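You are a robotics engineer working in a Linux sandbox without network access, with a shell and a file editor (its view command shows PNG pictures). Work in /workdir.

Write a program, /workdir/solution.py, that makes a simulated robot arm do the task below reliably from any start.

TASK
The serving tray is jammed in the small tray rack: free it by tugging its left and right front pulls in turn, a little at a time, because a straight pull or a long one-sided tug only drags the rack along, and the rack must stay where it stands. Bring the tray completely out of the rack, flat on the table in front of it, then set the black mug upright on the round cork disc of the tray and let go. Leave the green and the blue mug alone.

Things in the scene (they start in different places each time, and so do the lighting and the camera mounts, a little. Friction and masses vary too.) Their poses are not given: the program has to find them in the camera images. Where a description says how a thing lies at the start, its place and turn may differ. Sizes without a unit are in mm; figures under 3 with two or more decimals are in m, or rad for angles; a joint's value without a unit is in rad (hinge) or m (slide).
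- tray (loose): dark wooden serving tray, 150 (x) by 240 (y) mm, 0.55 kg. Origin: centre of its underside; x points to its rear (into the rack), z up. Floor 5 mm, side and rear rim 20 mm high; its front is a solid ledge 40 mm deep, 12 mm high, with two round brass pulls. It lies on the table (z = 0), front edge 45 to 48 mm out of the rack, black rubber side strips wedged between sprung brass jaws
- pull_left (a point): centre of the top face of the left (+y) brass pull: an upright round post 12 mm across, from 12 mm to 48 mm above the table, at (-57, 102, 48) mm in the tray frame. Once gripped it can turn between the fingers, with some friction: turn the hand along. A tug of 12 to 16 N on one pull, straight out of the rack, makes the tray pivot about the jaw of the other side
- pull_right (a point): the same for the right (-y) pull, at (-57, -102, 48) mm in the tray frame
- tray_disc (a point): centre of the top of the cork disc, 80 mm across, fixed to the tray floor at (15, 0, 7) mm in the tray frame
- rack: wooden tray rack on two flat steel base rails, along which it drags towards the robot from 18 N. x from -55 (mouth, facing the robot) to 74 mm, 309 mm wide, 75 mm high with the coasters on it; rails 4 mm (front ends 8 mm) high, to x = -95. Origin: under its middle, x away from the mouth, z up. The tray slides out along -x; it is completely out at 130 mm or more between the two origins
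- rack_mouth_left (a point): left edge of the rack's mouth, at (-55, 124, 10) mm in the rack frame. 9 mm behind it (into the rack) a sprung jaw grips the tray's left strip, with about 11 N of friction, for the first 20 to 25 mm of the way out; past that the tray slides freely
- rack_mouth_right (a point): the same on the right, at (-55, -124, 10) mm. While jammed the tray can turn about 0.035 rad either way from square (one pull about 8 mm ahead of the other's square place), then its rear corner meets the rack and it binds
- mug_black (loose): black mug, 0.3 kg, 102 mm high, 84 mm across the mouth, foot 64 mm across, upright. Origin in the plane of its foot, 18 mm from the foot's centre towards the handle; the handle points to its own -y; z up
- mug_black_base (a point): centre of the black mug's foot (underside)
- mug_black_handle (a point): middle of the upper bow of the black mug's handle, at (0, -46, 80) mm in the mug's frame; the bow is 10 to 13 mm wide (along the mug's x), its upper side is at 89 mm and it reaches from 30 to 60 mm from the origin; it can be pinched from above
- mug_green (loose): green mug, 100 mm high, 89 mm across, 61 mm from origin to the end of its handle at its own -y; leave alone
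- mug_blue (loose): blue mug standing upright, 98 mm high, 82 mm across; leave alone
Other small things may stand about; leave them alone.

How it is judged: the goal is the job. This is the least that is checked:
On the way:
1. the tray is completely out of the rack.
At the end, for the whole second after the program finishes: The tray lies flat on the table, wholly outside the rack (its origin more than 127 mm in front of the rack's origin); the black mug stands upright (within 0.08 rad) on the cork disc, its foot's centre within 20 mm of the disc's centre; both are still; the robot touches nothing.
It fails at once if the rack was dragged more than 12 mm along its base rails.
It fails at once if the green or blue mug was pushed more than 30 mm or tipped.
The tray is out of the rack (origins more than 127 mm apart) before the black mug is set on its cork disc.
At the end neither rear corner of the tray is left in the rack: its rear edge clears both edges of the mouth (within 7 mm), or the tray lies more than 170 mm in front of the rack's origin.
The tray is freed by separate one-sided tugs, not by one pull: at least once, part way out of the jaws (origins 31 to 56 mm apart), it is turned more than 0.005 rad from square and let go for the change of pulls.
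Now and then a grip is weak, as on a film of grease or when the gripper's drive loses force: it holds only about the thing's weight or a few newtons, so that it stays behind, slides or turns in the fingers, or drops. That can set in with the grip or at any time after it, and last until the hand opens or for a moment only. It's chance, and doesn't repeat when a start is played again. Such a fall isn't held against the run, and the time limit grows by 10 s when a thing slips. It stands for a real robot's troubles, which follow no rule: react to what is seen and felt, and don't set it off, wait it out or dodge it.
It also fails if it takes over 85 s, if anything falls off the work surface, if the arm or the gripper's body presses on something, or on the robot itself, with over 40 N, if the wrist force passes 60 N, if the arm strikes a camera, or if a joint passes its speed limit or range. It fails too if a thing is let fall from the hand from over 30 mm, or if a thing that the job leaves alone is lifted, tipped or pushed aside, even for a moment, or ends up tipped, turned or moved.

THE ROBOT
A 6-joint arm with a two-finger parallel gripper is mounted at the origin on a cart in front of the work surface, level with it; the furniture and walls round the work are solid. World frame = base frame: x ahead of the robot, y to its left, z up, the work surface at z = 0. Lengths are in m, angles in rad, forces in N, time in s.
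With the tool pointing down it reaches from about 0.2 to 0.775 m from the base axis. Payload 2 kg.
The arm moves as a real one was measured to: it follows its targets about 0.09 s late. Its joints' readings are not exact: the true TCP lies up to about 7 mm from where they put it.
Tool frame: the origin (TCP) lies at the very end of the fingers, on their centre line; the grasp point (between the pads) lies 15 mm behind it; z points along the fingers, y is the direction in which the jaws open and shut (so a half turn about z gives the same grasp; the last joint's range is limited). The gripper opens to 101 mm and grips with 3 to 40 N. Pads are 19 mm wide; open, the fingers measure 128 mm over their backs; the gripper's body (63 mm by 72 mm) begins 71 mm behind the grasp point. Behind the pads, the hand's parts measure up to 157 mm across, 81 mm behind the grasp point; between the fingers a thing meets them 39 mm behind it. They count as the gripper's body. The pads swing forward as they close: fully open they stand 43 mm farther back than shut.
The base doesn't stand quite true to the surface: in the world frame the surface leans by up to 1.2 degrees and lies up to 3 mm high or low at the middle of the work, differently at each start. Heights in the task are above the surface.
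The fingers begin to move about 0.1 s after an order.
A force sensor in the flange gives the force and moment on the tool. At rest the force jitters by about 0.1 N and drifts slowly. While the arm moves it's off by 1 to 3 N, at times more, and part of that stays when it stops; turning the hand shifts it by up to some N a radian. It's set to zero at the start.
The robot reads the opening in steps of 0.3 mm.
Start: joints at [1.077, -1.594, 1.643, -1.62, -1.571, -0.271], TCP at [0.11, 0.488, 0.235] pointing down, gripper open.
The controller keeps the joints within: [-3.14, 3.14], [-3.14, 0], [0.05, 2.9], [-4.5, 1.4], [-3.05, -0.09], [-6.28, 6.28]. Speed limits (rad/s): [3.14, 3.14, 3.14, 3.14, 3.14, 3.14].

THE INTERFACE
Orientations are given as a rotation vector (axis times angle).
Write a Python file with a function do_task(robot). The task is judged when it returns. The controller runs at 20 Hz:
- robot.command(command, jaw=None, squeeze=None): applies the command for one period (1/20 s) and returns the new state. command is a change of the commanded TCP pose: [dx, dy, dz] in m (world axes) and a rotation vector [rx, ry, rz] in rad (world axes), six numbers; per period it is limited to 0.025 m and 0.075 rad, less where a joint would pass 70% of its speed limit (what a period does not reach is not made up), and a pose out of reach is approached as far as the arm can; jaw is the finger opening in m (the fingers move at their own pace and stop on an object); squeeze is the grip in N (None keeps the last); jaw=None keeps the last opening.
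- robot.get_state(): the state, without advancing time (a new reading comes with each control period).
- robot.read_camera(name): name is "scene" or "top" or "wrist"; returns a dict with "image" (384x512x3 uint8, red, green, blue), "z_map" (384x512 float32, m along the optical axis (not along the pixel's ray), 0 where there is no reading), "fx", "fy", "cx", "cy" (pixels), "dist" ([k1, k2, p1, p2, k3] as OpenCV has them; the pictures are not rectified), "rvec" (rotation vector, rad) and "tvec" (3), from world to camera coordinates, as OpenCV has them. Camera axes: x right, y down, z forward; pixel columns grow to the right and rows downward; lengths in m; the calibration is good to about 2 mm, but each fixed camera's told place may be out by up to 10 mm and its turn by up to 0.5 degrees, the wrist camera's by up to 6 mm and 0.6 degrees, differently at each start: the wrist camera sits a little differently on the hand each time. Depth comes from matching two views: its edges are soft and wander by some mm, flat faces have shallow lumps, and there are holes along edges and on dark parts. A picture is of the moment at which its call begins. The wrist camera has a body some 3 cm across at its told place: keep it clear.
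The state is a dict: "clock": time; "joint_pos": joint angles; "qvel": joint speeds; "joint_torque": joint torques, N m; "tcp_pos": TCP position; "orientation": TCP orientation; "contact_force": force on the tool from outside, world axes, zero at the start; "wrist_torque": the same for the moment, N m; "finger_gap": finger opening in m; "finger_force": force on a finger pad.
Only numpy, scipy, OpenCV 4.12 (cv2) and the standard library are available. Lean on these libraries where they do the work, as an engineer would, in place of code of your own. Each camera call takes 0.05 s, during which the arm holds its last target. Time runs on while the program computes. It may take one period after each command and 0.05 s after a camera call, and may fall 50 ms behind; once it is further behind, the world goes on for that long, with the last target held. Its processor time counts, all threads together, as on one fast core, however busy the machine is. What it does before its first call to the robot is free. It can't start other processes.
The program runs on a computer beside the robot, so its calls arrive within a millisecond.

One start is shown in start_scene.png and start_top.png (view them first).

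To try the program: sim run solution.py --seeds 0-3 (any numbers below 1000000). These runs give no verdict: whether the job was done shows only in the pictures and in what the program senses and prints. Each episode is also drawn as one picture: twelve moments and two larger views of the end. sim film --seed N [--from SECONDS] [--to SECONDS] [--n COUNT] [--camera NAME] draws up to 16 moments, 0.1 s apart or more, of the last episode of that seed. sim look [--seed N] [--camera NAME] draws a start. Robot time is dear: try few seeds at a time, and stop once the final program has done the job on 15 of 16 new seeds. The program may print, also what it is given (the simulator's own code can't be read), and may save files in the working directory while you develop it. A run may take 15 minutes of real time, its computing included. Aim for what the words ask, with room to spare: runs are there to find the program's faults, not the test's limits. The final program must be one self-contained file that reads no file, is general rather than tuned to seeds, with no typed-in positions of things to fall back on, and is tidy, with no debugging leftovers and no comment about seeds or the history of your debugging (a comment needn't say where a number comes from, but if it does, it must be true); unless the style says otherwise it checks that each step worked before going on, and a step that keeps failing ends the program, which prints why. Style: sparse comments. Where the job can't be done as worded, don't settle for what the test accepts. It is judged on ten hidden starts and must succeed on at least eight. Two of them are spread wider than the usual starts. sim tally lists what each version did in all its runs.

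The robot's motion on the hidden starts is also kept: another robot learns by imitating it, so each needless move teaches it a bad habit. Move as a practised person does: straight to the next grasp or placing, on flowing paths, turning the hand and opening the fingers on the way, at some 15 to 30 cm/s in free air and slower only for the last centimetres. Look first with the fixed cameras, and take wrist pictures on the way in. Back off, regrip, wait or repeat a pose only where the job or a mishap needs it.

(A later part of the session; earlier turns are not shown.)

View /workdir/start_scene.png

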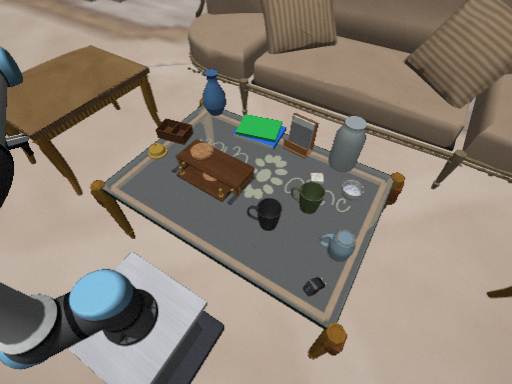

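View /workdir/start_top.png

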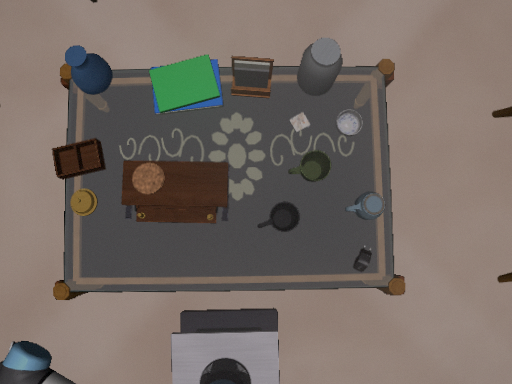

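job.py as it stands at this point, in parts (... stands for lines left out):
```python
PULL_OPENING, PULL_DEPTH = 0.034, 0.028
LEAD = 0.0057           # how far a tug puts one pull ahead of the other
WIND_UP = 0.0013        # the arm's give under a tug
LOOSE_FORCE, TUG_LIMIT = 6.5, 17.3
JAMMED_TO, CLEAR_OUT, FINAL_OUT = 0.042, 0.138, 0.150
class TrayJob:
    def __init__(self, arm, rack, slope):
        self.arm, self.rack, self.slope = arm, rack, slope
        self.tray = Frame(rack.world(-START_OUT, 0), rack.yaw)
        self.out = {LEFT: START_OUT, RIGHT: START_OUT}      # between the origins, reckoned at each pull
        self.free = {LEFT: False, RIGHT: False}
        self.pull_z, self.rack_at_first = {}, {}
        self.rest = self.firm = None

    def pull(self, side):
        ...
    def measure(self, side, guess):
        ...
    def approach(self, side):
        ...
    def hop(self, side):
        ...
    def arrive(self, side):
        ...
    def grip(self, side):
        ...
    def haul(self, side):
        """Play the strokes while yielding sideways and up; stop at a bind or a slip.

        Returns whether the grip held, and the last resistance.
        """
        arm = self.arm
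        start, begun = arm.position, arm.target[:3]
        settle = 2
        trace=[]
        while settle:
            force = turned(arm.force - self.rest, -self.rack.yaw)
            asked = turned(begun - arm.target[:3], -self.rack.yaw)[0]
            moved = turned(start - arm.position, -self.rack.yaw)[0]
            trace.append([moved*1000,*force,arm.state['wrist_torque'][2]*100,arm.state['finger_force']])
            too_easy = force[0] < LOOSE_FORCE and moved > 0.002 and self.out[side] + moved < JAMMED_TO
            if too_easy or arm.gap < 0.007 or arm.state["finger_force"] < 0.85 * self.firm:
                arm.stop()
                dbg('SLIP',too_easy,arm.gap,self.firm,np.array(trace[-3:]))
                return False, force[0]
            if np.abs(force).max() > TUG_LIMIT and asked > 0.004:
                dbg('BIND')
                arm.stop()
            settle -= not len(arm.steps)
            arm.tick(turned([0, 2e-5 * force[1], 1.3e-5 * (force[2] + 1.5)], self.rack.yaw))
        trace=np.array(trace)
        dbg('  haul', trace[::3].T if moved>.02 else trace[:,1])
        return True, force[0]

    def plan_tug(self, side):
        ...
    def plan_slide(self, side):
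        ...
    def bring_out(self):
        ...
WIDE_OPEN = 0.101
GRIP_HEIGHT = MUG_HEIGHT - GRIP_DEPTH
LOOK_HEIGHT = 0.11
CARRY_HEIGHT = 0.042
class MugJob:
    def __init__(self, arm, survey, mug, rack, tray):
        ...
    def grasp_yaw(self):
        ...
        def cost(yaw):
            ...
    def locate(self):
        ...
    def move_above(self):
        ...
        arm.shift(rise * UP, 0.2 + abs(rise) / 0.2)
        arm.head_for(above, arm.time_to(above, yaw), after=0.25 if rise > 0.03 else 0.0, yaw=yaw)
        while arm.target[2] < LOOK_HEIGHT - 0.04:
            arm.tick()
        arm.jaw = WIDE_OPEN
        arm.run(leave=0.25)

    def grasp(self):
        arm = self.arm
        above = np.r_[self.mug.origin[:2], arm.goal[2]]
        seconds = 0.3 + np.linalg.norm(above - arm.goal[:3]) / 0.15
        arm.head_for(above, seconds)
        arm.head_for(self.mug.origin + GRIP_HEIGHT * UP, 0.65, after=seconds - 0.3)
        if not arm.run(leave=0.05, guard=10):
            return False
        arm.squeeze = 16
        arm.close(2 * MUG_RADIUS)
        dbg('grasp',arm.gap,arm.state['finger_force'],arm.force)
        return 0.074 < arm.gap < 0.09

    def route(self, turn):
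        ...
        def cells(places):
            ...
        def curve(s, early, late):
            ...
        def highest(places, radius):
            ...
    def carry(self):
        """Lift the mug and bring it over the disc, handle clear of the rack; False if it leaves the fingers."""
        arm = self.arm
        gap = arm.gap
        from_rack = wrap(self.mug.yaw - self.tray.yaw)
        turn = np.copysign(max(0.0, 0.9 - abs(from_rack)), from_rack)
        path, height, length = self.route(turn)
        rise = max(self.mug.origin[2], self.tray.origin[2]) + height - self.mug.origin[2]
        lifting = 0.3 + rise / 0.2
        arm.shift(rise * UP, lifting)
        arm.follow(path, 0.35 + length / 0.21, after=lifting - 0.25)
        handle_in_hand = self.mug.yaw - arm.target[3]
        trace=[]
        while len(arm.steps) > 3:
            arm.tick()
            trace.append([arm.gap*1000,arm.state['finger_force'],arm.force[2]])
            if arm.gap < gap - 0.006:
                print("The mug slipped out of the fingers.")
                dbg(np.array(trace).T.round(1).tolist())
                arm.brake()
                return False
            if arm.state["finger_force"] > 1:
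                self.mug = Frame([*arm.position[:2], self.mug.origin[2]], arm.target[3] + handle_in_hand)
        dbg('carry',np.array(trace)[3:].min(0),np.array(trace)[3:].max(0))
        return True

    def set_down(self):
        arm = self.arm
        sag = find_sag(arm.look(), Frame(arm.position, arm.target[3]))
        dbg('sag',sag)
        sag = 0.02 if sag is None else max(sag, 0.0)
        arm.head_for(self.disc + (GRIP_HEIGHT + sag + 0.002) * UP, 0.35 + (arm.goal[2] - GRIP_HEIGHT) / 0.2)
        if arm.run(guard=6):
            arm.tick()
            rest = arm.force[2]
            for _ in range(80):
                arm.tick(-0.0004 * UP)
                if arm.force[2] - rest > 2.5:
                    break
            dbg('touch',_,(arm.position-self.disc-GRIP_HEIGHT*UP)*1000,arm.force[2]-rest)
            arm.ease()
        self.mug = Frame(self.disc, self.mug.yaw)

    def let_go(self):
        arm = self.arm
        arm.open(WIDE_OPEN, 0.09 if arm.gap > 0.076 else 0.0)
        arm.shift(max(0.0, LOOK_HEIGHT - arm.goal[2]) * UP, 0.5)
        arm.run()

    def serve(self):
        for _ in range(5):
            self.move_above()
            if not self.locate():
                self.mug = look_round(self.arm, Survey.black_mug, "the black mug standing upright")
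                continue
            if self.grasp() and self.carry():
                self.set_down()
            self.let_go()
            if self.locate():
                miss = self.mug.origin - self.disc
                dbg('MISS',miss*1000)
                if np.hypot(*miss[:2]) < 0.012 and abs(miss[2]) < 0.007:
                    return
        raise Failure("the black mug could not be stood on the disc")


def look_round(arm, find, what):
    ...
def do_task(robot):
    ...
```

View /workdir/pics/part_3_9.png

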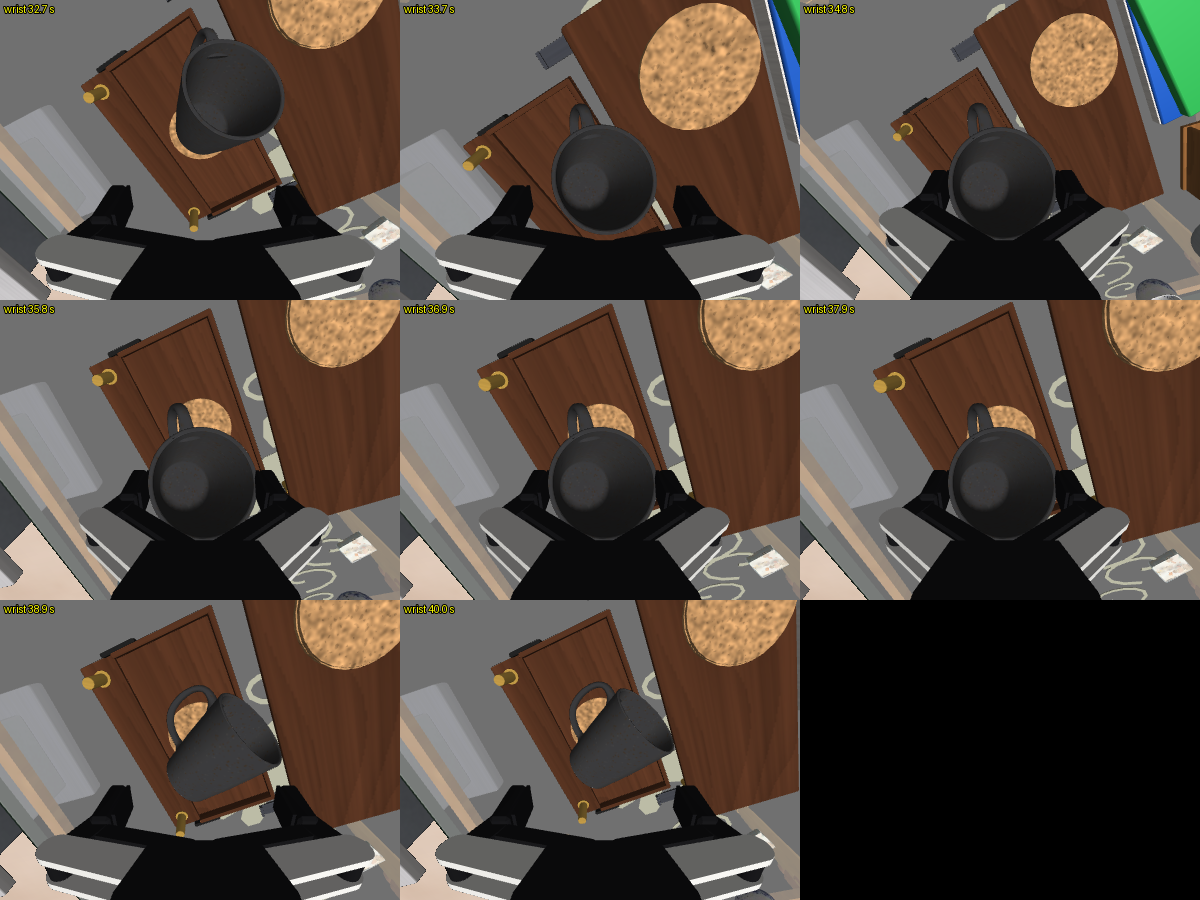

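```bash
cd /workdir; python3 - <<'E'
s=open('job.py').read()
def rep(a,b):
    global s
    assert a in s,a
    s=s.replace(a,b)
rep("moved > 0.002 and","moved > 0.0013 and")
rep("        gap = arm.gap\n        from_rack","        from_rack")
rep("arm.gap < gap - 0.006","not self.holding()")
rep("return 0.074 < arm.gap < 0.09","return self.holding()")
rep("0.09 if arm.gap > 0.076 else 0.0","0.09 if self.holding() else 0.0")
rep('''    def grasp(self):''','''    def holding(self):
        return 0.076 < self.arm.gap < 0.09

    def grasp(self):''')
a=s.index("        if arm.run(guard=6)"); b=s.index("        self.mug = Frame(self.disc")
s=s[:a]+'''        rest = arm.force[2]
        while len(arm.steps) and self.holding() and arm.force[2] - rest < 6:
            arm.tick()
        rest = min(arm.force[2] + 0.5, rest + 2)
        floor = self.disc[2] + GRIP_HEIGHT - 0.008
        while arm.target[2] > floor and self.holding() and arm.force[2] - rest < 2.5:
            arm.tick(-0.0004 * UP)
        dbg('touch',(arm.position-self.disc-GRIP_HEIGHT*UP)*1000,arm.force[2]-rest)
        arm.ease()
'''+s[b:]
rep('''    def set_down(self):
''','''    def set_down(self):
        """Down to just above the disc, then slowly on until it takes the weight."""
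''')
rep("        self.rest = self.firm = None\n","        self.rest = self.firm = None        # wrist force before, and pad force after, the fingers shut\n")
rep('''        for _ in range(5):
            self.move_above()
            if not self.locate():
                self.mug = look_round(self.arm, Survey.black_mug, "the black mug standing upright")
                continue
''','''        seen = False
        for _ in range(5):
            if not seen or np.hypot(*(self.mug.origin - self.arm.position)[:2]) > 0.01:
                self.move_above()
                seen = self.locate()
            if not seen:
                self.mug = look_round(self.arm, Survey.black_mug, "the black mug standing upright")
                continue
''') if False else None
open('job.py','w').write(s)
E
cat > build.sh <<'E'
cat see.py arm.py job.py | grep -v -e '^ *dbg(' -e '^ *trace[.=]' > solution.py
E
sh build.sh; python3 -c "import solution"; grep -n -e dbg -e trace solution.py; awk 'length>120' solution.py; cat solution.py
```

```text
"""Walk the jammed tray out of its rack, then stand the black mug on the tray's cork disc."""
import cv2
import numpy as np
from scipy import ndimage
from scipy.optimize import least_squares
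from scipy.spatial import cKDTree
from scipy.spatial.transform import Rotation

cv2.setNumThreads(1)

DT = 0.05
UP = np.array([0.0, 0.0, 1.0])
LEFT, RIGHT = 1, -1

RACK_SIZE = (0.129, 0.309)
RACK_TOP = 0.060
MOUTH_X, JAW_X, JAW_Y = -0.055, -0.046, 0.120
PULL_X, PULL_Y, PULL_TOP = -0.057, 0.102, 0.048
FRONT_X, LEDGE_TOP = -0.075, 0.012
DISC_X, DISC_TOP = 0.015, 0.007
START_OUT = 0.0265
MUG_HEIGHT, MUG_RADIUS, FOOT_RADIUS, HANDLE_REACH = 0.102, 0.042, 0.032, 0.078
GRIP_DEPTH = 0.047      # TCP under the rim; spread fingers end well short of the TCP


class Failure(Exception):
    pass


def wrap(angle):
    return (angle + np.pi) % (2 * np.pi) - np.pi


def heading(v):
    return np.arctan2(v[1], v[0])


def turned(v, yaw):
    return Rotation.from_rotvec(yaw * UP).apply(v)


class Frame:
    """A place on the table and a turn about the vertical."""

    def __init__(self, origin, yaw):
        self.origin, self.yaw = np.asarray(origin, float), yaw

    def world(self, x, y, z=0.0):
        return self.origin + turned([x, y, z], self.yaw)

    def local(self, points):
        return turned(points - self.origin, -self.yaw)


# ---------------------------------------------------------------- seeing

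class View:
    """One picture, with a world point for each pixel."""
    _rays = {}

    def __init__(self, name, shot, shift=0.0):
        self.rgb, depth = shot["image"], shot["z_map"]
        K = np.array([[shot["fx"], 0, shot["cx"]], [0, shot["fy"], shot["cy"]], [0, 0, 1]])
        self.lens, self.rvec = (K, np.asarray(shot["dist"], float)), np.asarray(shot["rvec"], float)
        if name not in self._rays:
            pixels = np.dstack(np.indices(depth.shape)[::-1]).astype(np.float32)
            xy = cv2.undistortPoints(pixels.reshape(-1, 1, 2), *self.lens)
            self._rays[name] = np.dstack([xy.reshape(pixels.shape), np.ones_like(depth)])
        R = Rotation.from_rotvec(self.rvec).as_matrix().T
        self.eye = shift - R @ shot["tvec"]
        self.rays = cv2.transform(self._rays[name], R)
        self.points = self.rays * depth[..., None] + self.eye.astype(np.float32)
        self.z = self.points[..., 2]
        self.valid = depth > 0

    def near(self, centre, radius):
        dx, dy = self.points[..., 0] - float(centre[0]), self.points[..., 1] - float(centre[1])
        return self.valid & (dx * dx + dy * dy < radius ** 2)

    def colours(self, points):
        pixels = cv2.projectPoints(points - self.eye, self.rvec, np.zeros(3), *self.lens)[0]
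        return cv2.remap(self.rgb, pixels.astype(np.float32), None, cv2.INTER_LINEAR).astype(float)

    def level(self, z, within):
        """Points of every third column at about height z."""
        return self.points[:, ::3][self.valid[:, ::3] & (np.abs(self.z[:, ::3] - z) < within)]


def fit_plane(points):
    """Plane z = a x + b y + c through the points near z = 0."""
    points = points[np.abs(points[:, 2]) < 0.035]
    if len(points) < 200:
        raise Failure("the table is not in view")
    A = np.c_[points[:, :2], np.ones(len(points))]
    plane = np.array([0, 0, np.median(points[:, 2])])
    for band in (0.02, 0.01, 0.006, 0.004, 0.003):
        keep = np.abs(points[:, 2] - A @ plane) < band
        plane = np.linalg.lstsq(A[keep], points[keep, 2], rcond=None)[0]
    return plane


def heights(points, plane):
    return points[..., 2] - points[..., :2] @ plane[:2] - plane[2]


def fit_circle(xy, centre):
    def misfit(c):
        return np.hypot(*(xy - c[:2]).T) - c[2]
    fit = least_squares(misfit, [*centre[:2], MUG_RADIUS - 0.002], loss="cauchy", f_scale=0.002, max_nfev=30)
    return fit.x[:2], fit.x[2]


class Survey:
    """What stands on the table, from a fixed camera. Heights are above the table."""

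    def __init__(self, view, ceiling=0.4):
        ahead = view.near((0, 0), 1.05) & (view.points[..., 0] > 0.22)
        self.plane = fit_plane(view.points[ahead][::9])
        self.points = view.points.copy()
        self.points[..., 2] = heights(view.points, self.plane)
        self.standing = ahead & (self.points[..., 2] > 0.018) & (self.points[..., 2] < ceiling)
        self.bare = ahead & (np.abs(self.points[..., 2]) < 0.004)
        self.rgb = view.rgb

    def rack(self):
        top = self.standing & (np.abs(self.points[..., 2] - RACK_TOP - 0.007) < 0.016)
        labels, _ = ndimage.label(ndimage.binary_opening(ndimage.binary_closing(top), np.ones((5, 5))))
        best, least = None, 0.04
        for label in np.flatnonzero(np.bincount(labels.ravel()) > 600)[1:]:
            centre, size, angle = cv2.minAreaRect(self.points[top & (labels == label)][:, :2].copy())
            misfit = np.abs(np.sort(size) - RACK_SIZE).sum()
            if misfit < least:
                yaw = np.radians(angle + (90 if size[0] > size[1] else 0))
                yaw = wrap(2 * yaw) / 2
                middle = Frame([*centre, 0], yaw)
                best, least = Frame(middle.world(-RACK_SIZE[0] / 2 - MOUTH_X, 0), yaw), misfit
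        return best

    def black_mug(self):
        """The black ring at rim height; its frame's x points to the handle."""
        p, rgb = self.points[self.standing], self.rgb[self.standing]
        cell = 0.004
        xs, ys = np.arange(0.2, 0.9, cell), np.arange(-0.85, 0.85, cell)

        def occupied(low, high):
            q = p[(p[:, 2] > low) & (p[:, 2] < high)]
            return (np.histogram2d(q[:, 0], q[:, 1], (xs, ys))[0] > 0).astype(np.float32)

        r = np.hypot(*np.mgrid[-15:16, -15:16]) * cell
        ring, outside = np.abs(r - 0.038) < 0.005, (r > 0.05) & (r < 0.06)
        score = cv2.filter2D(occupied(0.068, 0.115), -1, ring / ring.sum() - outside / outside.sum())
        best, least = None, 1.0
        table = np.median(self.rgb[self.bare][::9])
        for i, j in np.argwhere((score == ndimage.maximum_filter(score, 29)) & (score > 0.12)):
            centre = np.array([xs[i], ys[j]]) + cell / 2
            reach = np.hypot(*(p[:, :2] - centre).T)
            wall = (reach < 0.048) & (p[:, 2] > 0.05)
            if coverage(p[wall, :2] - centre) < 0.7 or not 0.078 < np.percentile(p[wall, 2], 95) < 0.122:
                continue
            colour = np.median(rgb[wall], axis=0)
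            unlike = unlike_black(colour, table)
            if unlike < least:
                dark = rgb.max(axis=1) < 1.5 * colour.max() + 8
                bow = p[dark & (reach > 0.052) & (reach < HANDLE_REACH) & (p[:, 2] > 0.04), :2] - centre
                if len(bow) >= 3:
                    best, least = Frame([*centre, 0], main_heading(bow)), unlike
        return best


def unlike_black(colour, backdrop):
    """Under 1 only for a colour that is clearly darker than its backdrop and has no green or blue cast."""
    r, g, b = colour / (colour.max() + 5)
    return max(colour.mean() / backdrop / 0.78, (g - (r + b) / 2) / 0.06, (b - r) / 0.18)


def coverage(offsets):
    """The share of a full circle in which the offsets point."""
    return len(np.unique(np.floor(heading(offsets.T) * 8 / np.pi))) / 16


def main_heading(offsets):
    """The direction in which most of the offsets point."""
    angles = np.arctan2(offsets[:, 1], offsets[:, 0])[::1 + len(offsets) // 150]
    apart = wrap(angles[None, :] - angles[:, None])
    close = np.abs(apart) < 0.25
    i = close.sum(axis=1).argmax()
    return angles[i] + apart[i, close[i]].mean()


def camera_offset(view, state):
    """How far the wrist camera's points are out, in tool axes, judged by the open fingers."""
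    p = view.points[view.near(state["tcp_pos"], 0.08)]
    p = Rotation.from_rotvec(state["orientation"]).inv().apply(p - state["tcp_pos"])
    p = p[(np.abs(p[:, 0]) < 0.022) & (p[:, 2] > -0.068) & (p[:, 2] < -0.03)]
    tips = []
    for side in (LEFT, RIGHT):
        finger = p[side * p[:, 1] > 0.035]
        if len(finger) < 100:
            raise Failure("the wrist camera does not see the fingers")
        front = np.percentile(finger[:, 0], 80)
        face = finger[np.abs(finger[:, 0] - front) < 0.0015]
        pad = finger[np.abs(finger[:, 0] - front + 0.008) < 0.005]
        inner = side * np.percentile(side * pad[:, 1], 30)
        tips.append([front, inner, np.percentile(face[:, 2], 98)])
    return np.clip([0.0095, 0.0, -0.048] - np.mean(tips, axis=0), -0.008, 0.008)


def find_pull(view, guess, within=0.025):
    """Centre of the top of the brass post near guess, or None."""
    around = view.near(guess, within) & (np.abs(view.z - guess[2]) < 0.02)
    rows, cols = np.nonzero(around)
    r, g, b = view.rgb[rows, cols].astype(float).T
    brass = (g > 0.74 * r) & (b < 0.75 * g) & (g > 60)
    rows, cols = rows[brass], cols[brass]
    if len(rows) < 40:
        return None
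    bright = g[brass] > 0.88 * np.percentile(g[brass], 90)
    z = view.z[rows, cols]
    top = bright & (np.abs(z - np.percentile(z[bright], 70)) < 0.0015)
    if top.sum() < 20:
        return None
    height, colour = np.median(z[top]), np.median(view.rgb[rows[top], cols[top]], axis=0)
    centre = np.median(view.points[rows[top], cols[top]], axis=0)
    row, col = int(np.median(rows[top])), int(np.median(cols[top]))
    if not (9 < row < view.z.shape[0] - 9 and 9 < col < view.z.shape[1] - 9):
        return None
    # The outline is sharper in colour than in depth.
    window = np.s_[max(row - 18, 0):row + 19, max(col - 18, 0):col + 19]
    alike = np.abs(view.rgb[window] - colour).max(axis=2) < 0.14 * colour.max()
    rays = view.rays[window][alike]
    face = view.eye + rays * ((height - view.eye[2]) / rays[:, 2:])
    for _ in range(3):
        disc = face[np.linalg.norm(face - centre, axis=1) < 0.0075]
        if len(disc) < 20:
            return None
        centre = disc.mean(axis=0)
    return centre


def fit_edge(x, y):
    """The line on which most points lie, as its x at y = 0 and its turn from the y axis; or None."""
    if len(x) < 14:
        return None
    i, j = np.triu_indices(len(x), 6)
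    slopes = ((x[j] - x[i]) / (y[j] - y[i]))[:, None]
    agree = np.abs(x - x[i, None] - slopes * (y - y[i, None])) < 0.0012
    keep = agree[agree.sum(axis=1).argmax()]
    if keep.mean() < 0.5:
        return None
    slope, at_zero = np.polyfit(y[keep], x[keep], 1)
    return at_zero, -np.arctan(slope)


def find_mouth(view, rack, pull):
    """The rack's frame, corrected by the front edge of its top board behind pull; or None."""
    top = (pull[2] + RACK_TOP - PULL_TOP) * UP
    behind_fingers = max(rack.local(pull)[0] + 0.017, MOUTH_X - 0.03)
    p = rack.local(view.level(top[2], 0.014) - top)
    p = p[(p[:, 0] > behind_fingers) & (p[:, 0] < MOUTH_X + 0.04) & (np.abs(p[:, 1]) < 0.135)]
    if len(p) < 800:
        return None
    p[:, 2] = heights(p, fit_plane(p[::3]))
    p = p[np.abs(p[:, 2]) < 0.007]
    # Soft edge points have slid down their rays: put them back on the board.
    eye = rack.local(view.eye - top)
    p[:, 0] += np.maximum(0, (p[:, 0] - eye[0]) * p[:, 2] / eye[2])
    index = ((p[:, 1] + 0.135) / 0.005).astype(int)
    strips = [p[index == i] for i in np.flatnonzero(np.bincount(index) > 15)]
    edge = fit_edge(np.array([q[:, 0].min() for q in strips]), np.array([q[:, 1].mean() for q in strips]))
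    if edge is None or abs(edge[1]) > 0.08:
        return None
    mouth = Frame(rack.world(edge[0], 0), rack.yaw + edge[1])
    return Frame(mouth.world(-MOUTH_X, 0), mouth.yaw)


def find_tray(view, pull, side, yaw):
    """The tray's frame from one pull and the ledge's front edge; yaw is kept if the edge is hidden."""
    foot = Frame(pull - PULL_TOP * UP, yaw)
    xs, ys = np.arange(-0.05, 0.015, 0.0005), -side * np.arange(0.05, 0.155, 0.003)
    grid = np.stack(np.meshgrid(xs, ys, LEDGE_TOP), axis=-1).reshape(-1, 3)
    table = foot.local(view.level(foot.origin[2], 0.007)[::5])
    if len(table) > 400:
        grid[:, 2] += grid[:, :2] @ fit_plane(table)[:2]
    rgb = view.colours(foot.origin + turned(grid, yaw)).reshape(len(ys), len(xs), 3)
    redness = (rgb[..., 0] - rgb[..., 1]) / (rgb[..., 0] + rgb[..., 1] + 30)
    step = ndimage.gaussian_filter1d(redness, 2, order=1)
    seen = step.max(axis=1) > 0.006
    edge = fit_edge(xs[step.argmax(axis=1)][seen], ys[seen])
    if edge is not None and abs(edge[0] - (FRONT_X - PULL_X)) < 0.004:
        foot.yaw += edge[1]
    return Frame(foot.world(-PULL_X, -side * PULL_Y), foot.yaw)


def find_mug(view, guess):
    """The upright black mug near the frame guess, by its rim: a frame at its foot, x to the handle; or None."""
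    around = view.near(guess.origin, 0.11)
    p, rgb = view.points[around], view.rgb[around]
    upper = np.abs(p[:, 2] - guess.origin[2] - 0.09) < 0.03
    p, rgb = p[upper], rgb[upper]
    wall = p[np.hypot(*(p - guess.origin)[:, :2].T) < 0.065]
    if len(wall) < 200:
        return None
    centre, _ = fit_circle(wall[::1 + len(wall) // 400, :2], guess.origin)
    wall = p[np.abs(np.hypot(*(p[:, :2] - centre).T) - 0.04) < 0.007]
    if len(wall) < 200:
        return None
    top = np.percentile(wall[:, 2], 94)
    rim = wall[wall[:, 2] > top - 0.004]
    centre, radius = fit_circle(rim[::1 + len(rim) // 400, :2], centre)
    if abs(radius - 0.04) > 0.004 or coverage(rim[:, :2] - centre) < 0.45:
        return None
    reach = np.hypot(*(p[:, :2] - centre).T)
    backdrop = np.percentile(view.rgb[::6, ::6], 70)
    if unlike_black(np.median(rgb[reach < 0.045], axis=0), backdrop) >= 1:
        return None
    bow = p[(reach > 0.05) & (reach < 0.07) & (np.abs(p[:, 2] - top + 0.015) < 0.006), :2] - centre
    bow = bow[np.abs(wrap(heading(bow.T) - guess.yaw)) < 0.6]
    return Frame([*centre, top - MUG_HEIGHT], main_heading(bow) if len(bow) > 15 else guess.yaw)


def find_sag(view, hand):
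    """How far the held mug's foot has sunk by sliding or tilting, judged by its rim; or None."""
    p = hand.local(view.points[view.near(hand.origin, MUG_RADIUS + 0.003)])
    p = p[(np.hypot(p[:, 0], p[:, 1]) > 0.035) & (np.abs(p[:, 2] - 0.035) < 0.03)]
    xs = np.arange(0.016, 0.04, 0.004)
    slices = [p[np.abs(p[:, 0] - x) < 0.002, 2] for x in xs]
    if min(map(len, slices)) < 20:
        return None
    rim = [np.median(z[z > np.sort(z)[-10] - 0.001]) for z in slices]
    tilt, height = np.polyfit(xs, rim, 1)
    return GRIP_DEPTH - height + FOOT_RADIUS * abs(tilt)


# ---------------------------------------------------------------- moving

class Arm:
    """Moves the downward-pointing hand by overlapping smooth strokes in (x, y, z, yaw)."""

    def __init__(self, robot):
        self.robot = robot
        self.state = robot.get_state()
        tool_x = Rotation.from_rotvec(self.state["orientation"]).apply([1, 0, 0])
        self.target = np.r_[self.state["tcp_pos"], heading(tool_x)]
        self.steps = np.zeros((0, 4))
        self.jaw = self.squeeze = None
        self.camera_offset = camera_offset(View("wrist", robot.read_camera("wrist")), self.state)
< truncated lines 347-449 >
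... force after, the fingers shut

    def pull(self, side):
        x, y, z = self.tray.world(PULL_X, side * PULL_Y, PULL_TOP)
        return np.array([x, y, self.pull_z.get(side, z)])

    def measure(self, side, guess):
        for within in (0.025, 0.04, 0.06):
            view = self.arm.look()
            pull = find_pull(view, guess, within)
            if pull is not None:
                break
        else:
            raise Failure("the wrist camera does not find the pull")
        self.rack = find_mouth(view, self.rack, pull) or self.rack
        self.tray = find_tray(view, pull, side, self.tray.yaw)
        self.out[side] = PULL_X - self.rack.local(pull)[0]
        if self.free[-side]:
            self.out[-side] = PULL_X - self.rack.local(self.pull(-side))[0]
        self.pull_z[side] = pull[2]
        dragged = -self.rack_at_first.setdefault(side, self.rack).local(self.rack.origin)[0]
        if dragged > 0.010:
            raise Failure("the rack is being dragged along")

    def approach(self, side):
        """Head for a pull from afar, with a look on the way in."""
        arm = self.arm
        arm.jaw, arm.squeeze = PULL_OPENING, 40
        above = self.pull(side) + 0.04 * UP
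        arm.head_for(above, arm.time_to(above, self.tray.yaw), yaw=self.tray.yaw)
        arm.run(leave=0.3)
        self.measure(side, self.pull(side))
        arm.head_for(np.r_[self.pull(side)[:2], above[2]], 0.35, yaw=self.tray.yaw)
        arm.head_for(self.pull(side) - PULL_DEPTH * UP, 0.75)

    def hop(self, side):
        """Up, across and down to the other pull."""
        arm = self.arm
        above = self.pull(side) + 0.018 * UP
        arm.shift((above[2] - arm.goal[2]) * UP, 0.45)
        arm.head_for(above, 1.05, after=0.22, yaw=self.tray.yaw)
        arm.head_for(self.pull(side) - PULL_DEPTH * UP, 0.55, after=1.05)

    def arrive(self, side):
        """Finish the way down round a pull, and measure it there."""
        for _ in range(3):
            if self.arm.run(leave=0.05, guard=12):
                return self.measure(side, self.pull(side))
            self.arm.shift(0.02 * UP, 0.3)
            self.arm.run()
            self.measure(side, self.pull(side))
            self.hop(side)
        raise Failure("the fingers keep meeting something on the way down to the pull")

    def grip(self, side):
        arm = self.arm
        place = self.pull(side) - PULL_DEPTH * UP
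        arm.head_for(place, 0.1 + np.linalg.norm(place - arm.goal[:3]) / 0.05, yaw=self.tray.yaw)
        arm.run(leave=0.15)
        self.rest = arm.close(0.012)
        self.firm = arm.state["finger_force"]
        if 0.007 < arm.gap < 0.015:
            return True
        arm.open(PULL_OPENING, 0.028)
        self.measure(side, self.pull(side))
        return False

    def haul(self, side):
        """Play the strokes while yielding sideways and up; stop at a bind or a slip.

        Returns whether the grip held, and the last resistance.
        """
        arm = self.arm
        start, begun = arm.position, arm.target[:3]
        settle = 2
        while settle:
            force = turned(arm.force - self.rest, -self.rack.yaw)
            asked = turned(begun - arm.target[:3], -self.rack.yaw)[0]
            moved = turned(start - arm.position, -self.rack.yaw)[0]
            too_easy = force[0] < LOOSE_FORCE and moved > 0.0013 and self.out[side] + moved < JAMMED_TO
            if too_easy or arm.gap < 0.007 or arm.state["finger_force"] < 0.85 * self.firm:
                arm.stop()
                return False, force[0]
            if np.abs(force).max() > TUG_LIMIT and asked > 0.004:
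                arm.stop()
            settle -= not len(arm.steps)
            arm.tick(turned([0, 2e-5 * force[1], 1.3e-5 * (force[2] + 1.5)], self.rack.yaw))
        return True, force[0]

    def plan_tug(self, side):
        """Swing the pull about the far jaw until it leads the other one."""
        lever = PULL_Y + JAW_Y
        turn = np.clip(self.out[-side] - self.out[side] + LEAD, 0.002, 0.013) / (2 * PULL_Y)
        sideways = side * turn * (PULL_X - self.out[side] - JAW_X)
        self.arm.shift(turned([-turn * lever - WIND_UP, sideways, 0], self.rack.yaw), 0.4 + 7 * turn, turn=side * turn)

    def plan_slide(self, side):
        """Square the tray and draw it all the way out."""
        way = max(FINAL_OUT - self.out[side], 0.0)
        outward = turned([-1.0, 0, 0], self.rack.yaw)
        outward[2] = outward[:2] @ self.slope + 0.004       # pressed down, the tray would slew
        skew = self.tray.yaw - self.rack.yaw
        sideways = np.clip(-skew * (PULL_X - self.out[side] - JAW_X), -0.004, 0.004)
        self.arm.shift(turned([0, sideways, 0], self.rack.yaw), 0.55, turn=-skew)
        in_jaw = 0.0 if self.free[side] else min(way, 0.012)
        self.arm.shift(in_jaw * outward, 0.8)
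        self.arm.shift((way - in_jaw) * outward, 0.5 + way / 0.11, after=0.4 if in_jaw else 0.0)

    def bring_out(self):
        """Returns the tray's frame, with the open fingers still round the last pull."""
        arm = self.arm
        side = min((LEFT, RIGHT), key=lambda s: np.linalg.norm(self.pull(s) - arm.position))
        self.approach(side)
        self.arrive(side)
        setbacks = 0
        while setbacks < 5:
            if not self.grip(side):
                setbacks += 1
                continue
            before, start = self.out[side], arm.position
            (self.plan_slide if self.free[-side] else self.plan_tug)(side)
            held, resistance = self.haul(side)
            moved = turned(start - arm.position, -self.rack.yaw)[0]
            arm.open(PULL_OPENING, 0.02)
            self.measure(side, arm.position + PULL_DEPTH * UP)
            if min(self.out.values()) > CLEAR_OUT:
                return self.tray
            gain = self.out[side] - before
            held = held and gain > moved - 0.003
            if not held:
                print("The pull slipped in the fingers.")
            setbacks = 0 if gain > 0.002 else setbacks + 1
            loose = held and resistance < LOOSE_FORCE and self.out[side] > JAMMED_TO
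            self.free[side] = loose or self.out[side] > 0.055
            lead = self.out[side] - self.out[-side]
            if lead > (0.008 if self.free[-side] else 0.0 if held else LEAD / 2):
                side = -side
                self.hop(side)
                self.arrive(side)
        raise Failure("the tray does not come any further out")


# ---------------------------------------------------------------- the mug

WIDE_OPEN = 0.101
GRIP_HEIGHT = MUG_HEIGHT - GRIP_DEPTH
LOOK_HEIGHT = 0.11
CARRY_HEIGHT = 0.042


class MugJob:
    def __init__(self, arm, survey, mug, rack, tray):
        self.arm, self.mug, self.tray = arm, mug, tray
        self.disc = tray.world(DISC_X, 0, DISC_TOP)
        p = survey.points[survey.standing]
        at_mug, at_rack = mug.local(p), rack.local(p)
        own = (np.hypot(*at_mug[:, :2].T) < 0.06) | (np.hypot(at_mug[:, 0] - 0.06, at_mug[:, 1]) < 0.03)
        old_tray = (np.abs(at_rack[:, 0] + 0.1) < 0.035) & (np.abs(at_rack[:, 1]) < 0.14)
        self.obstacles = p[~own & ~old_tray & (p[:, 2] > 0.025)]
        self.surveyed_at = mug.origin
        self.table_edge = np.percentile(survey.points[survey.bare][:, 0], 0.5)

    def grasp_yaw(self):
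        """Jaws across the mouth, clear of the handle and the neighbours, with little turning."""
        outline = np.array([[0, 0.06, 0.08], [0, -0.06, 0.08], [0, 0.08, 0.14], [0, -0.08, 0.14], [0.11, 0, 0.22]])
        tree = cKDTree(self.obstacles[np.hypot(*(self.obstacles - self.mug.origin)[:, :2].T) < 0.2])
        now = self.arm.goal[3]

        def cost(yaw):
            askew = abs(wrap(2 * (yaw - self.mug.yaw))) / 2
            room = tree.query(self.mug.origin + turned(outline, yaw))[0].min()
            return abs(yaw - now) + 1.5 * askew ** 2 + 20 * (askew > 0.8) + 200 * max(0, 0.025 - room)

        return min(heading(self.mug.origin) + np.arange(-2.2, 2.21, 0.1), key=cost)

    def locate(self):
        """Find the mug from above: where it is expected, or else anywhere in view."""
        view = self.arm.look()
        mug = find_mug(view, self.mug)
        if mug is None:
            guess = Survey(view, ceiling=0.125).black_mug()
            mug = guess and find_mug(view, guess)
        if mug is None:
            return False
        if self.surveyed_at is not None:
            # Seen by both cameras, the mug shows how far the fixed one is out.
            self.obstacles[:, :2] += np.clip(mug.origin - self.surveyed_at, -0.02, 0.02)[:2]
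        self.mug, self.surveyed_at = mug, None
        return True

    def move_above(self):
        arm = self.arm
        above, yaw = np.r_[self.mug.origin[:2], LOOK_HEIGHT], self.grasp_yaw()
        rise = LOOK_HEIGHT - arm.goal[2]
        arm.shift(rise * UP, 0.2 + abs(rise) / 0.2)
        arm.head_for(above, arm.time_to(above, yaw), after=0.25 if rise > 0.03 else 0.0, yaw=yaw)
        while arm.target[2] < LOOK_HEIGHT - 0.04:
            arm.tick()
        arm.jaw = WIDE_OPEN
        arm.run(leave=0.25)

    def holding(self):
        return 0.076 < self.arm.gap < 0.09

    def grasp(self):
        arm = self.arm
        above = np.r_[self.mug.origin[:2], arm.goal[2]]
        seconds = 0.3 + np.linalg.norm(above - arm.goal[:3]) / 0.15
        arm.head_for(above, seconds)
        arm.head_for(self.mug.origin + GRIP_HEIGHT * UP, 0.65, after=seconds - 0.3)
        if not arm.run(leave=0.05, guard=10):
            return False
        arm.squeeze = 16
        arm.close(2 * MUG_RADIUS)
        return self.holding()

    def route(self, turn):
        """A short, low curve to the disc: the path, the height it needs and its length."""
        cell, corner = 0.005, np.array([0.0, -1.1])
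        pulls = [self.tray.world(PULL_X, side * PULL_Y, PULL_TOP) for side in (LEFT, RIGHT)]
        things = np.vstack([self.obstacles, pulls])
        tops = np.zeros((220, 440), np.float32)
        start, way = self.mug.origin, (self.disc - self.mug.origin) * [1, 1, 0]
        across = np.cross(UP, way)

        def cells(places):
            return tuple(((places[..., :2] - corner) / cell).astype(int).clip(0, np.array(tops.shape) - 1).T)

        def curve(s, early, late):
            return s * way + 3 * s * (1 - s) * ((1 - s) * early + s * late) * across

        def highest(places, radius):
            n = round(radius / cell)
            grown = cv2.dilate(tops, np.uint8(np.hypot(*np.mgrid[-n:n + 1, -n:n + 1]) <= n))
            return grown[cells(places)].max(axis=0)

        np.maximum.at(tops, cells(things), np.float32(things[:, 2]))
        s = np.linspace(0, 1, 40)[:, None]
        bends = np.mgrid[-0.6:0.61:0.05, -0.6:0.61:0.05].reshape(2, -1)
        paths = start + curve(s, *bends[..., None, None])
        handles = paths + turned([HANDLE_REACH - 0.018, 0, 0], self.mug.yaw + s * turn)
        needs = np.max([highest(paths, MUG_RADIUS + 0.008) + 0.025,
                        highest(paths[:, 2:], MUG_RADIUS + 0.018) - 0.015,
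                        highest(handles[:, 1:], 0.03)], axis=0).clip(CARRY_HEIGHT)
        lengths = np.linalg.norm(np.diff(paths, axis=1), axis=2).sum(axis=1)
        overhang = (self.table_edge + 0.06 - paths[..., 0].min(axis=1)).clip(0)
        too_far = (np.linalg.norm(paths, axis=2).max(axis=1) - max(0.75, np.linalg.norm(start))).clip(0)
        best = np.argmin(lengths + 3 * needs + 20 * overhang + 100 * too_far)
        return lambda s: np.c_[curve(s, *bends[:, best]), s * turn], needs[best], lengths[best]

    def carry(self):
        """Lift the mug and bring it over the disc, handle clear of the rack; False if it leaves the fingers."""
        arm = self.arm
        from_rack = wrap(self.mug.yaw - self.tray.yaw)
        turn = np.copysign(max(0.0, 0.9 - abs(from_rack)), from_rack)
        path, height, length = self.route(turn)
        rise = max(self.mug.origin[2], self.tray.origin[2]) + height - self.mug.origin[2]
        lifting = 0.3 + rise / 0.2
        arm.shift(rise * UP, lifting)
        arm.follow(path, 0.35 + length / 0.21, after=lifting - 0.25)
        handle_in_hand = self.mug.yaw - arm.target[3]
        while len(arm.steps) > 3:
            arm.tick()
            if not self.holding():
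                print("The mug slipped out of the fingers.")
                arm.brake()
                return False
            if arm.state["finger_force"] > 1:
                self.mug = Frame([*arm.position[:2], self.mug.origin[2]], arm.target[3] + handle_in_hand)
        return True

    def set_down(self):
        """Down to just above the disc, then slowly on until it takes the weight."""
        arm = self.arm
        sag = find_sag(arm.look(), Frame(arm.position, arm.target[3]))
        sag = 0.02 if sag is None else max(sag, 0.0)
        arm.head_for(self.disc + (GRIP_HEIGHT + sag + 0.002) * UP, 0.35 + (arm.goal[2] - GRIP_HEIGHT) / 0.2)
        rest = arm.force[2]
        while len(arm.steps) and self.holding() and arm.force[2] - rest < 6:
            arm.tick()
        rest = min(arm.force[2] + 0.5, rest + 2)
        floor = self.disc[2] + GRIP_HEIGHT - 0.008
        while arm.target[2] > floor and self.holding() and arm.force[2] - rest < 2.5:
            arm.tick(-0.0004 * UP)
        arm.ease()
        self.mug = Frame(self.disc, self.mug.yaw)

    def let_go(self):
        arm = self.arm
        arm.open(WIDE_OPEN, 0.09 if self.holding() else 0.0)
        arm.shift(max(0.0, LOOK_HEIGHT - arm.goal[2]) * UP, 0.5)
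        arm.run()

    def serve(self):
        for _ in range(5):
            self.move_above()
            if not self.locate():
                self.mug = look_round(self.arm, Survey.black_mug, "the black mug standing upright")
                continue
            if self.grasp() and self.carry():
                self.set_down()
            self.let_go()
            if self.locate():
                miss = self.mug.origin - self.disc
                if np.hypot(*miss[:2]) < 0.012 and abs(miss[2]) < 0.007:
                    return
        raise Failure("the black mug could not be stood on the disc")


def look_round(arm, find, what):
    for camera in ("top", "scene"):
        found = find(Survey(View(camera, arm.robot.read_camera(camera))))
        if found:
            return found
    raise Failure(f"the fixed cameras do not see {what}")


def do_task(robot):
    try:
        arm = Arm(robot)
        survey = Survey(View("top", robot.read_camera("top")))
        rack = survey.rack() or look_round(arm, Survey.rack, "the rack")
        mug = survey.black_mug() or look_round(arm, Survey.black_mug, "the black mug")
        tray = TrayJob(arm, rack, survey.plane[:2]).bring_out()
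        MugJob(arm, survey, mug, rack, tray).serve()
        print("Done: the tray is out and the black mug stands on its disc.")
    except Failure as why:
        print(f"Stopped: {why}.")
```

```bash
cd /workdir; python3 - <<'E'
s=open('job.py').read()
def rep(a,b):
    global s
    assert a in s,a
    s=s.replace(a,b)
rep("arm.force[2] - rest < 6:","arm.force[2] - rest < 10:")
rep("abs(miss[2]) < 0.007:\n                    return\n","abs(miss[2]) < 0.007:\n                    return np.hypot(*miss[:2])\n")
rep("    def serve(self):\n",'    def serve(self):\n        """Returns how far from the disc\'s centre the mug is seen to stand."""\n')
rep('''        MugJob(arm, survey, mug, rack, tray).serve()
        print("Done: the tray is out and the black mug stands on its disc.")''','''        miss = MugJob(arm, survey, mug, rack, tray).serve()
        print(f"Done: the tray is out and the black mug stands {1000 * miss:.0f} mm from the centre of its disc.")''')
open('job.py','w').write(s)
s=open('see.py').read()
rep("from a fixed camera. Heights","from one view. Heights")
open('see.py','w').write(s)
E
sh build.sh; awk 'length>120' solution.py; sim run solution.py --seeds 100-107 | tee f1.txt | grep -v printed
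```

```text
seed 100: ran (28.85 s)
  peaks (forces smoothed over 0.04 s; joint_speed as a share of its limit): {'wrist_N': 13.79, 'joint_speed': 0.22}
    Done: the tray is out and the black mug stands 1 mm from the centre of its disc.
seed 101: ran (27.3 s)
  peaks (forces smoothed over 0.04 s; joint_speed as a share of its limit): {'wrist_N': 18.72, 'joint_speed': 0.21}
    Done: the tray is out and the black mug stands 2 mm from the centre of its disc.
seed 102: ran (30.95 s, 0.05 s of it while the program computed)
  peaks (forces smoothed over 0.04 s; joint_speed as a share of its limit): {'wrist_N': 13.95, 'joint_speed': 0.21}
    The pull slipped in the fingers.
    The pull slipped in the fingers.
    Done: the tray is out and the black mug stands 1 mm from the centre of its disc.
seed 103: ran (27.9 s)
  peaks (forces smoothed over 0.04 s; joint_speed as a share of its limit): {'wrist_N': 14.63, 'joint_speed': 0.45}
    Done: the tray is out and the black mug stands 3 mm from the centre of its disc.
seed 104: ran (25.9 s)
  peaks (forces smoothed over 0.04 s; joint_speed as a share of its limit): {'wrist_N': 14.29, 'joint_speed': 0.21}
    Done: the tray is out and the black mug stands 1 mm from the centre of its disc.
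seed 105: ran (27.1 s)
  peaks (forces smoothed over 0.04 s; joint_speed as a share of its limit): {'wrist_N': 14.09, 'joint_speed': 0.21}
    Done: the tray is out and the black mug stands 1 mm from the centre of its disc.
seed 106: ran (28.65 s)
  peaks (forces smoothed over 0.04 s; joint_speed as a share of its limit): {'wrist_N': 14.3, 'joint_speed': 0.41}
    Done: the tray is out and the black mug stands 1 mm from the centre of its disc.
seed 107: ran (28.3 s)
  peaks (forces smoothed over 0.04 s; joint_speed as a share of its limit): {'wrist_N': 14.05, 'joint_speed': 0.35}
    The pull slipped in the fingers.
    Done: the tray is out and the black mug stands 0 mm from the centre of its disc.
seed 100 drawn, picture: /workdir/pics/film_40_100.png
seed 101 drawn, picture: /workdir/pics/film_40_101.png
seed 102 drawn, picture: /workdir/pics/film_40_102.png
seed 103 drawn, picture: /workdir/pics/film_40_103.png
seed 104 drawn, picture: /workdir/pics/film_40_104.png
seed 105 drawn, picture: /workdir/pics/film_40_105.png
seed 106 drawn, picture: /workdir/pics/film_40_106.png
seed 107 drawn, picture: /workdir/pics/film_40_107.png
8 run
```

```bash
cd /workdir; sim run solution.py --seeds 108-115 | tee f2.txt | grep -v -e printed -e drawn; sim tally | tail -3; python3 - <<'E'
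import cv2,glob,numpy as np,pickle
T=[]
for s in range(100,116):
    im=cv2.imread(glob.glob(f'/workdir/pics/film_*_{s}.png')[0]);t=cv2.resize(im[675:,:600],(500,375));cv2.putText(t,str(s),(440,25),0,.7,(0,255,255),2);T.append(t)
cv2.imwrite('/workdir/a.png',np.vstack([np.hstack(T[i:i+4]) for i in range(0,16,4)]))
# rack shift over whole logged runs: its rear right corner in the top camera, first against last picture
from see import *
for s in (8,10,11,12,13,14,15):
    _,pics=pickle.load(open(f'/workdir/data/r{s}.pkl','rb'));a,b=[c for n,c,_ in pics if n=='top'][::1][0],[c for n,c,_ in pics if n=='top'][-1]
    v=View('top',a);r=Survey(v).rack();u,w=cv2.projectPoints(r.world(.074,-.13,.06)[None],a['rvec'],a['tvec'],*v.lens)[0].ravel().astype(int)
    f=lambda c:cv2.GaussianBlur(np.float32(c['image'][w-10:w+10,u-14:u+14,0])-c['image'][w-10:w+10,u-14:u+14,1],(0,0),1)
    M=cv2.findTransformECC(f(a),f(b),np.eye(2,3,dtype=np.float32),cv2.MOTION_TRANSLATION)[1];print(s,(M[:,2]*2.9).round(1),'mm')
E
```

View /workdir/a.png

```text
seed 108: ran (27.1 s)
  peaks (forces smoothed over 0.04 s; joint_speed as a share of its limit): {'wrist_N': 13.27, 'joint_speed': 0.41}
    Done: the tray is out and the black mug stands 1 mm from the centre of its disc.
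seed 109: ran (30.55 s)
  peaks (forces smoothed over 0.04 s; joint_speed as a share of its limit): {'wrist_N': 14.12, 'joint_speed': 0.23}
    The pull slipped in the fingers.
    The pull slipped in the fingers.
    Done: the tray is out and the black mug stands 1 mm from the centre of its disc.
seed 110: ran (28.1 s)
  peaks (forces smoothed over 0.04 s; joint_speed as a share of its limit): {'wrist_N': 14.15, 'joint_speed': 0.38}
    Done: the tray is out and the black mug stands 1 mm from the centre of its disc.
seed 111: ran (27.05 s)
  peaks (forces smoothed over 0.04 s; joint_speed as a share of its limit): {'wrist_N': 14.79, 'joint_speed': 0.4}
    Done: the tray is out and the black mug stands 1 mm from the centre of its disc.
seed 112: ran (27.1 s)
  peaks (forces smoothed over 0.04 s; joint_speed as a share of its limit): {'wrist_N': 13.01, 'joint_speed': 0.23}
    Done: the tray is out and the black mug stands 1 mm from the centre of its disc.
seed 113: ran (27.75 s)
  peaks (forces smoothed over 0.04 s; joint_speed as a share of its limit): {'wrist_N': 14.68, 'joint_speed': 0.4}
    Done: the tray is out and the black mug stands 2 mm from the centre of its disc.
seed 114: ran (25.95 s)
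  peaks (forces smoothed over 0.04 s; joint_speed as a share of its limit): {'wrist_N': 13.22, 'joint_speed': 0.49}
    Done: the tray is out and the black mug stands 1 mm from the centre of its disc.
seed 115: ran (27.5 s)
  peaks (forces smoothed over 0.04 s; joint_speed as a share of its limit): {'wrist_N': 14.26, 'joint_speed': 0.44}
    The pull slipped in the fingers.
    Done: the tray is out and the black mug stands 1 mm from the centre of its disc.
8 run
version 9, dev.py: 8 runs, on seeds 8-15; peak wrist force 23 N, highest fall 0 mm, largest shift of a thing to be left alone 0 mm
version 10, dev.py: 2 runs, on seeds 5,9; peak wrist force 17 N, highest fall 45 mm, largest shift of a thing to be left alone 0 mm
version 11, solution.py as it stands: 16 runs, on seeds 100-115; peak wrist force 19 N, highest fall 0 mm, largest shift of a thing to be left alone 0 mm
8 [-0.1 -0. ] mm
10 [-0.1 -0.1] mm
11 [-0.  -0.1] mm
12 [0. 0.] mm
13 [0.1 0.1] mm
14 [0.1 0.1] mm
15 [ 0.2 -0. ] mm
```

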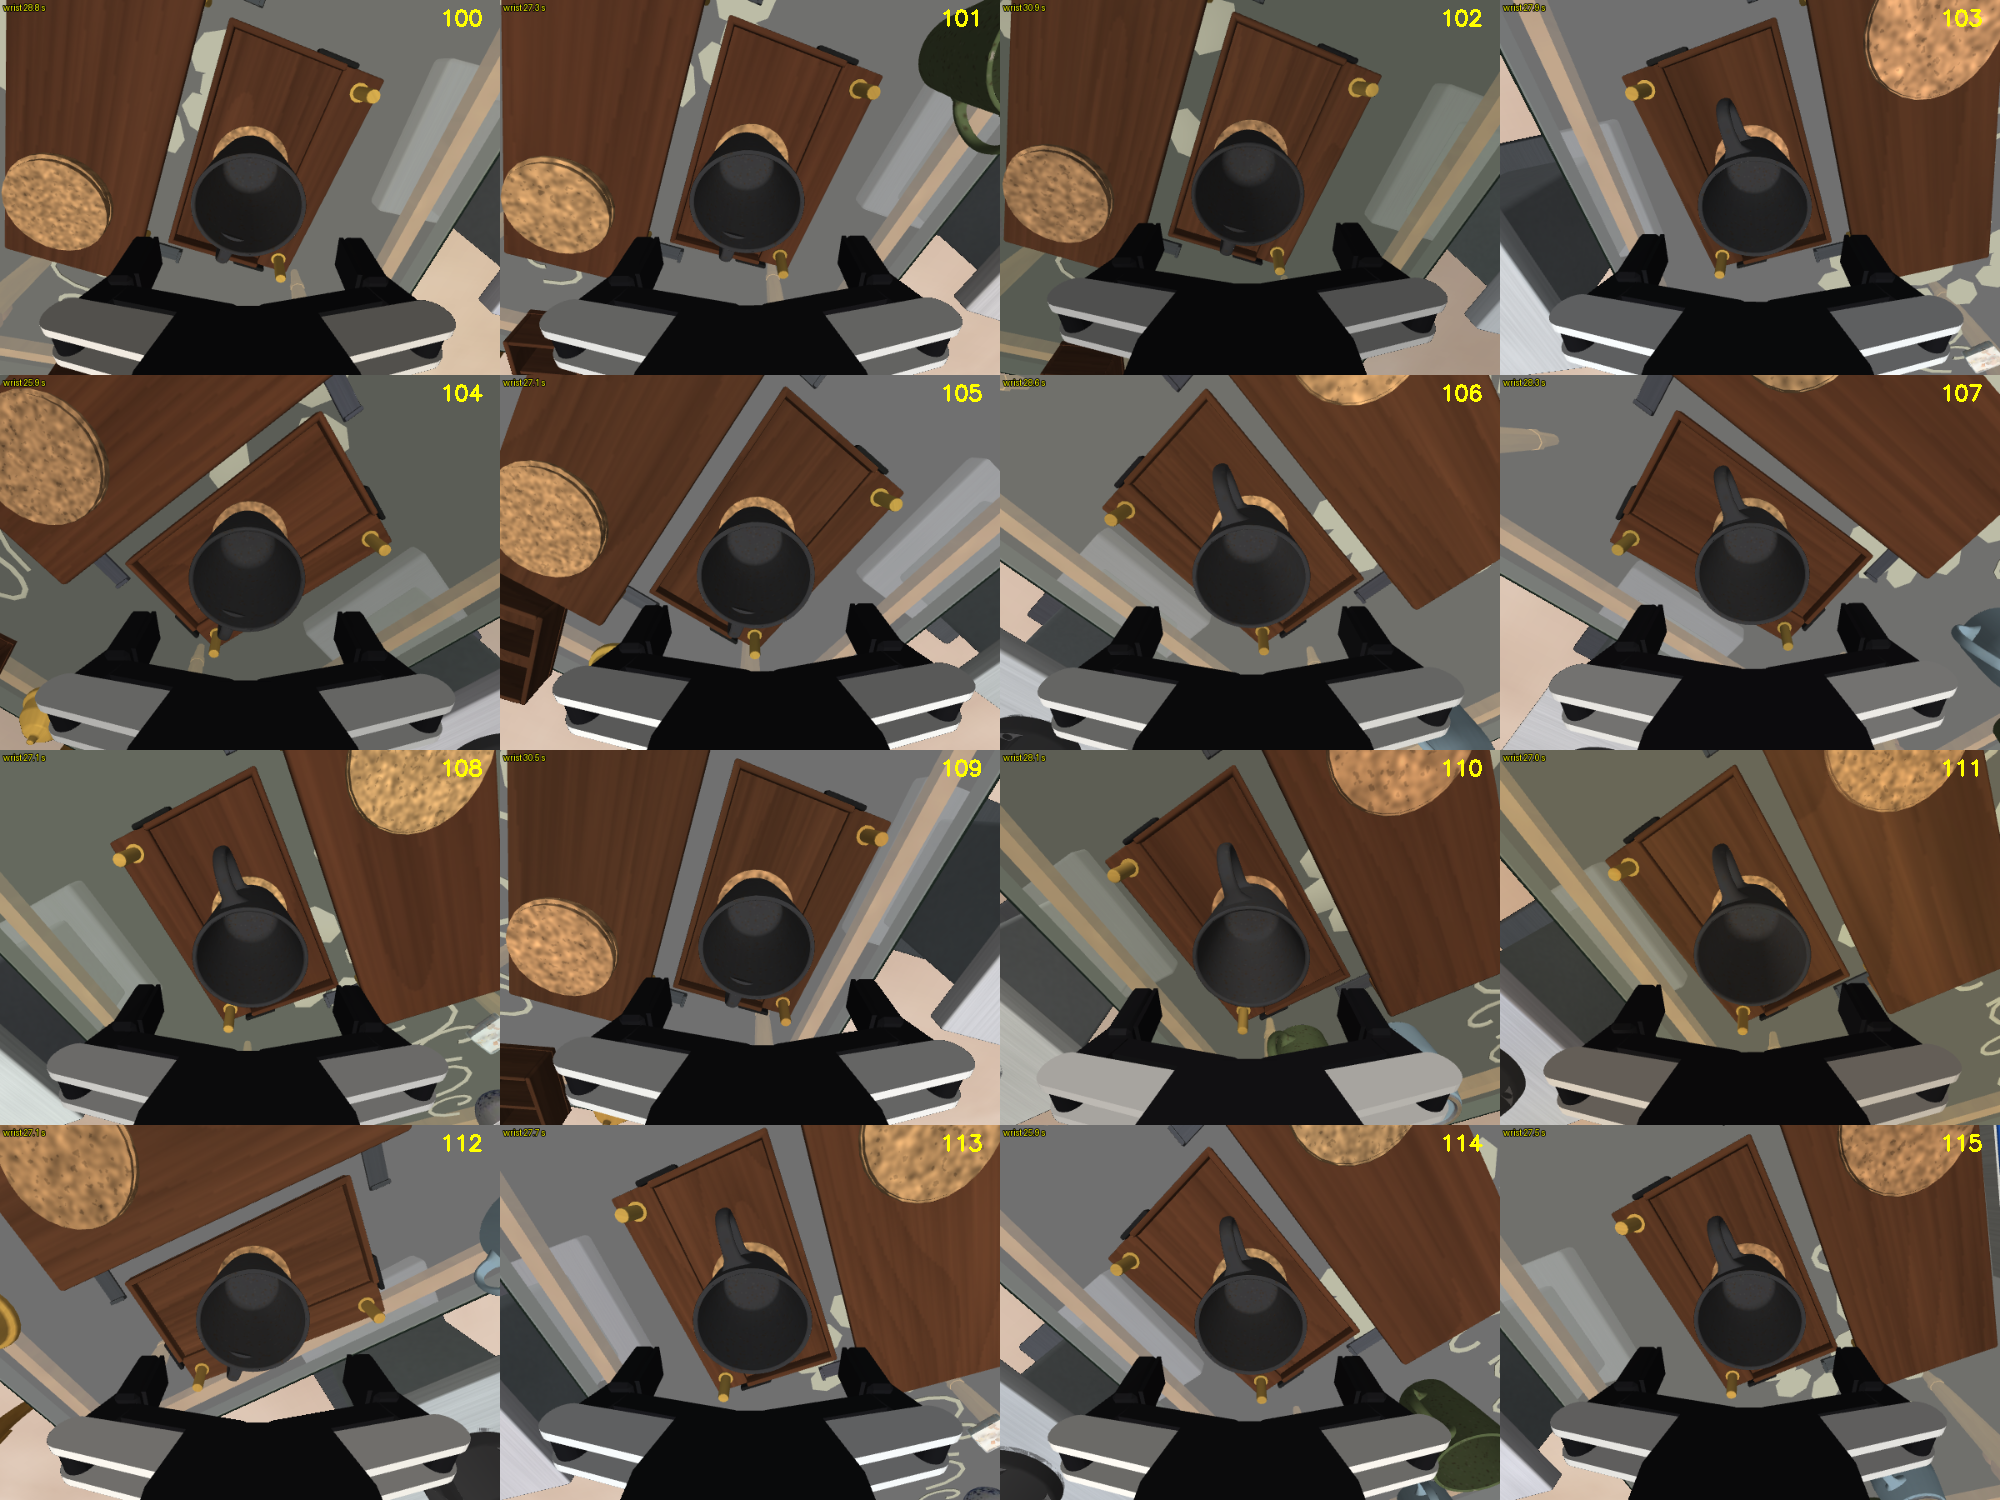

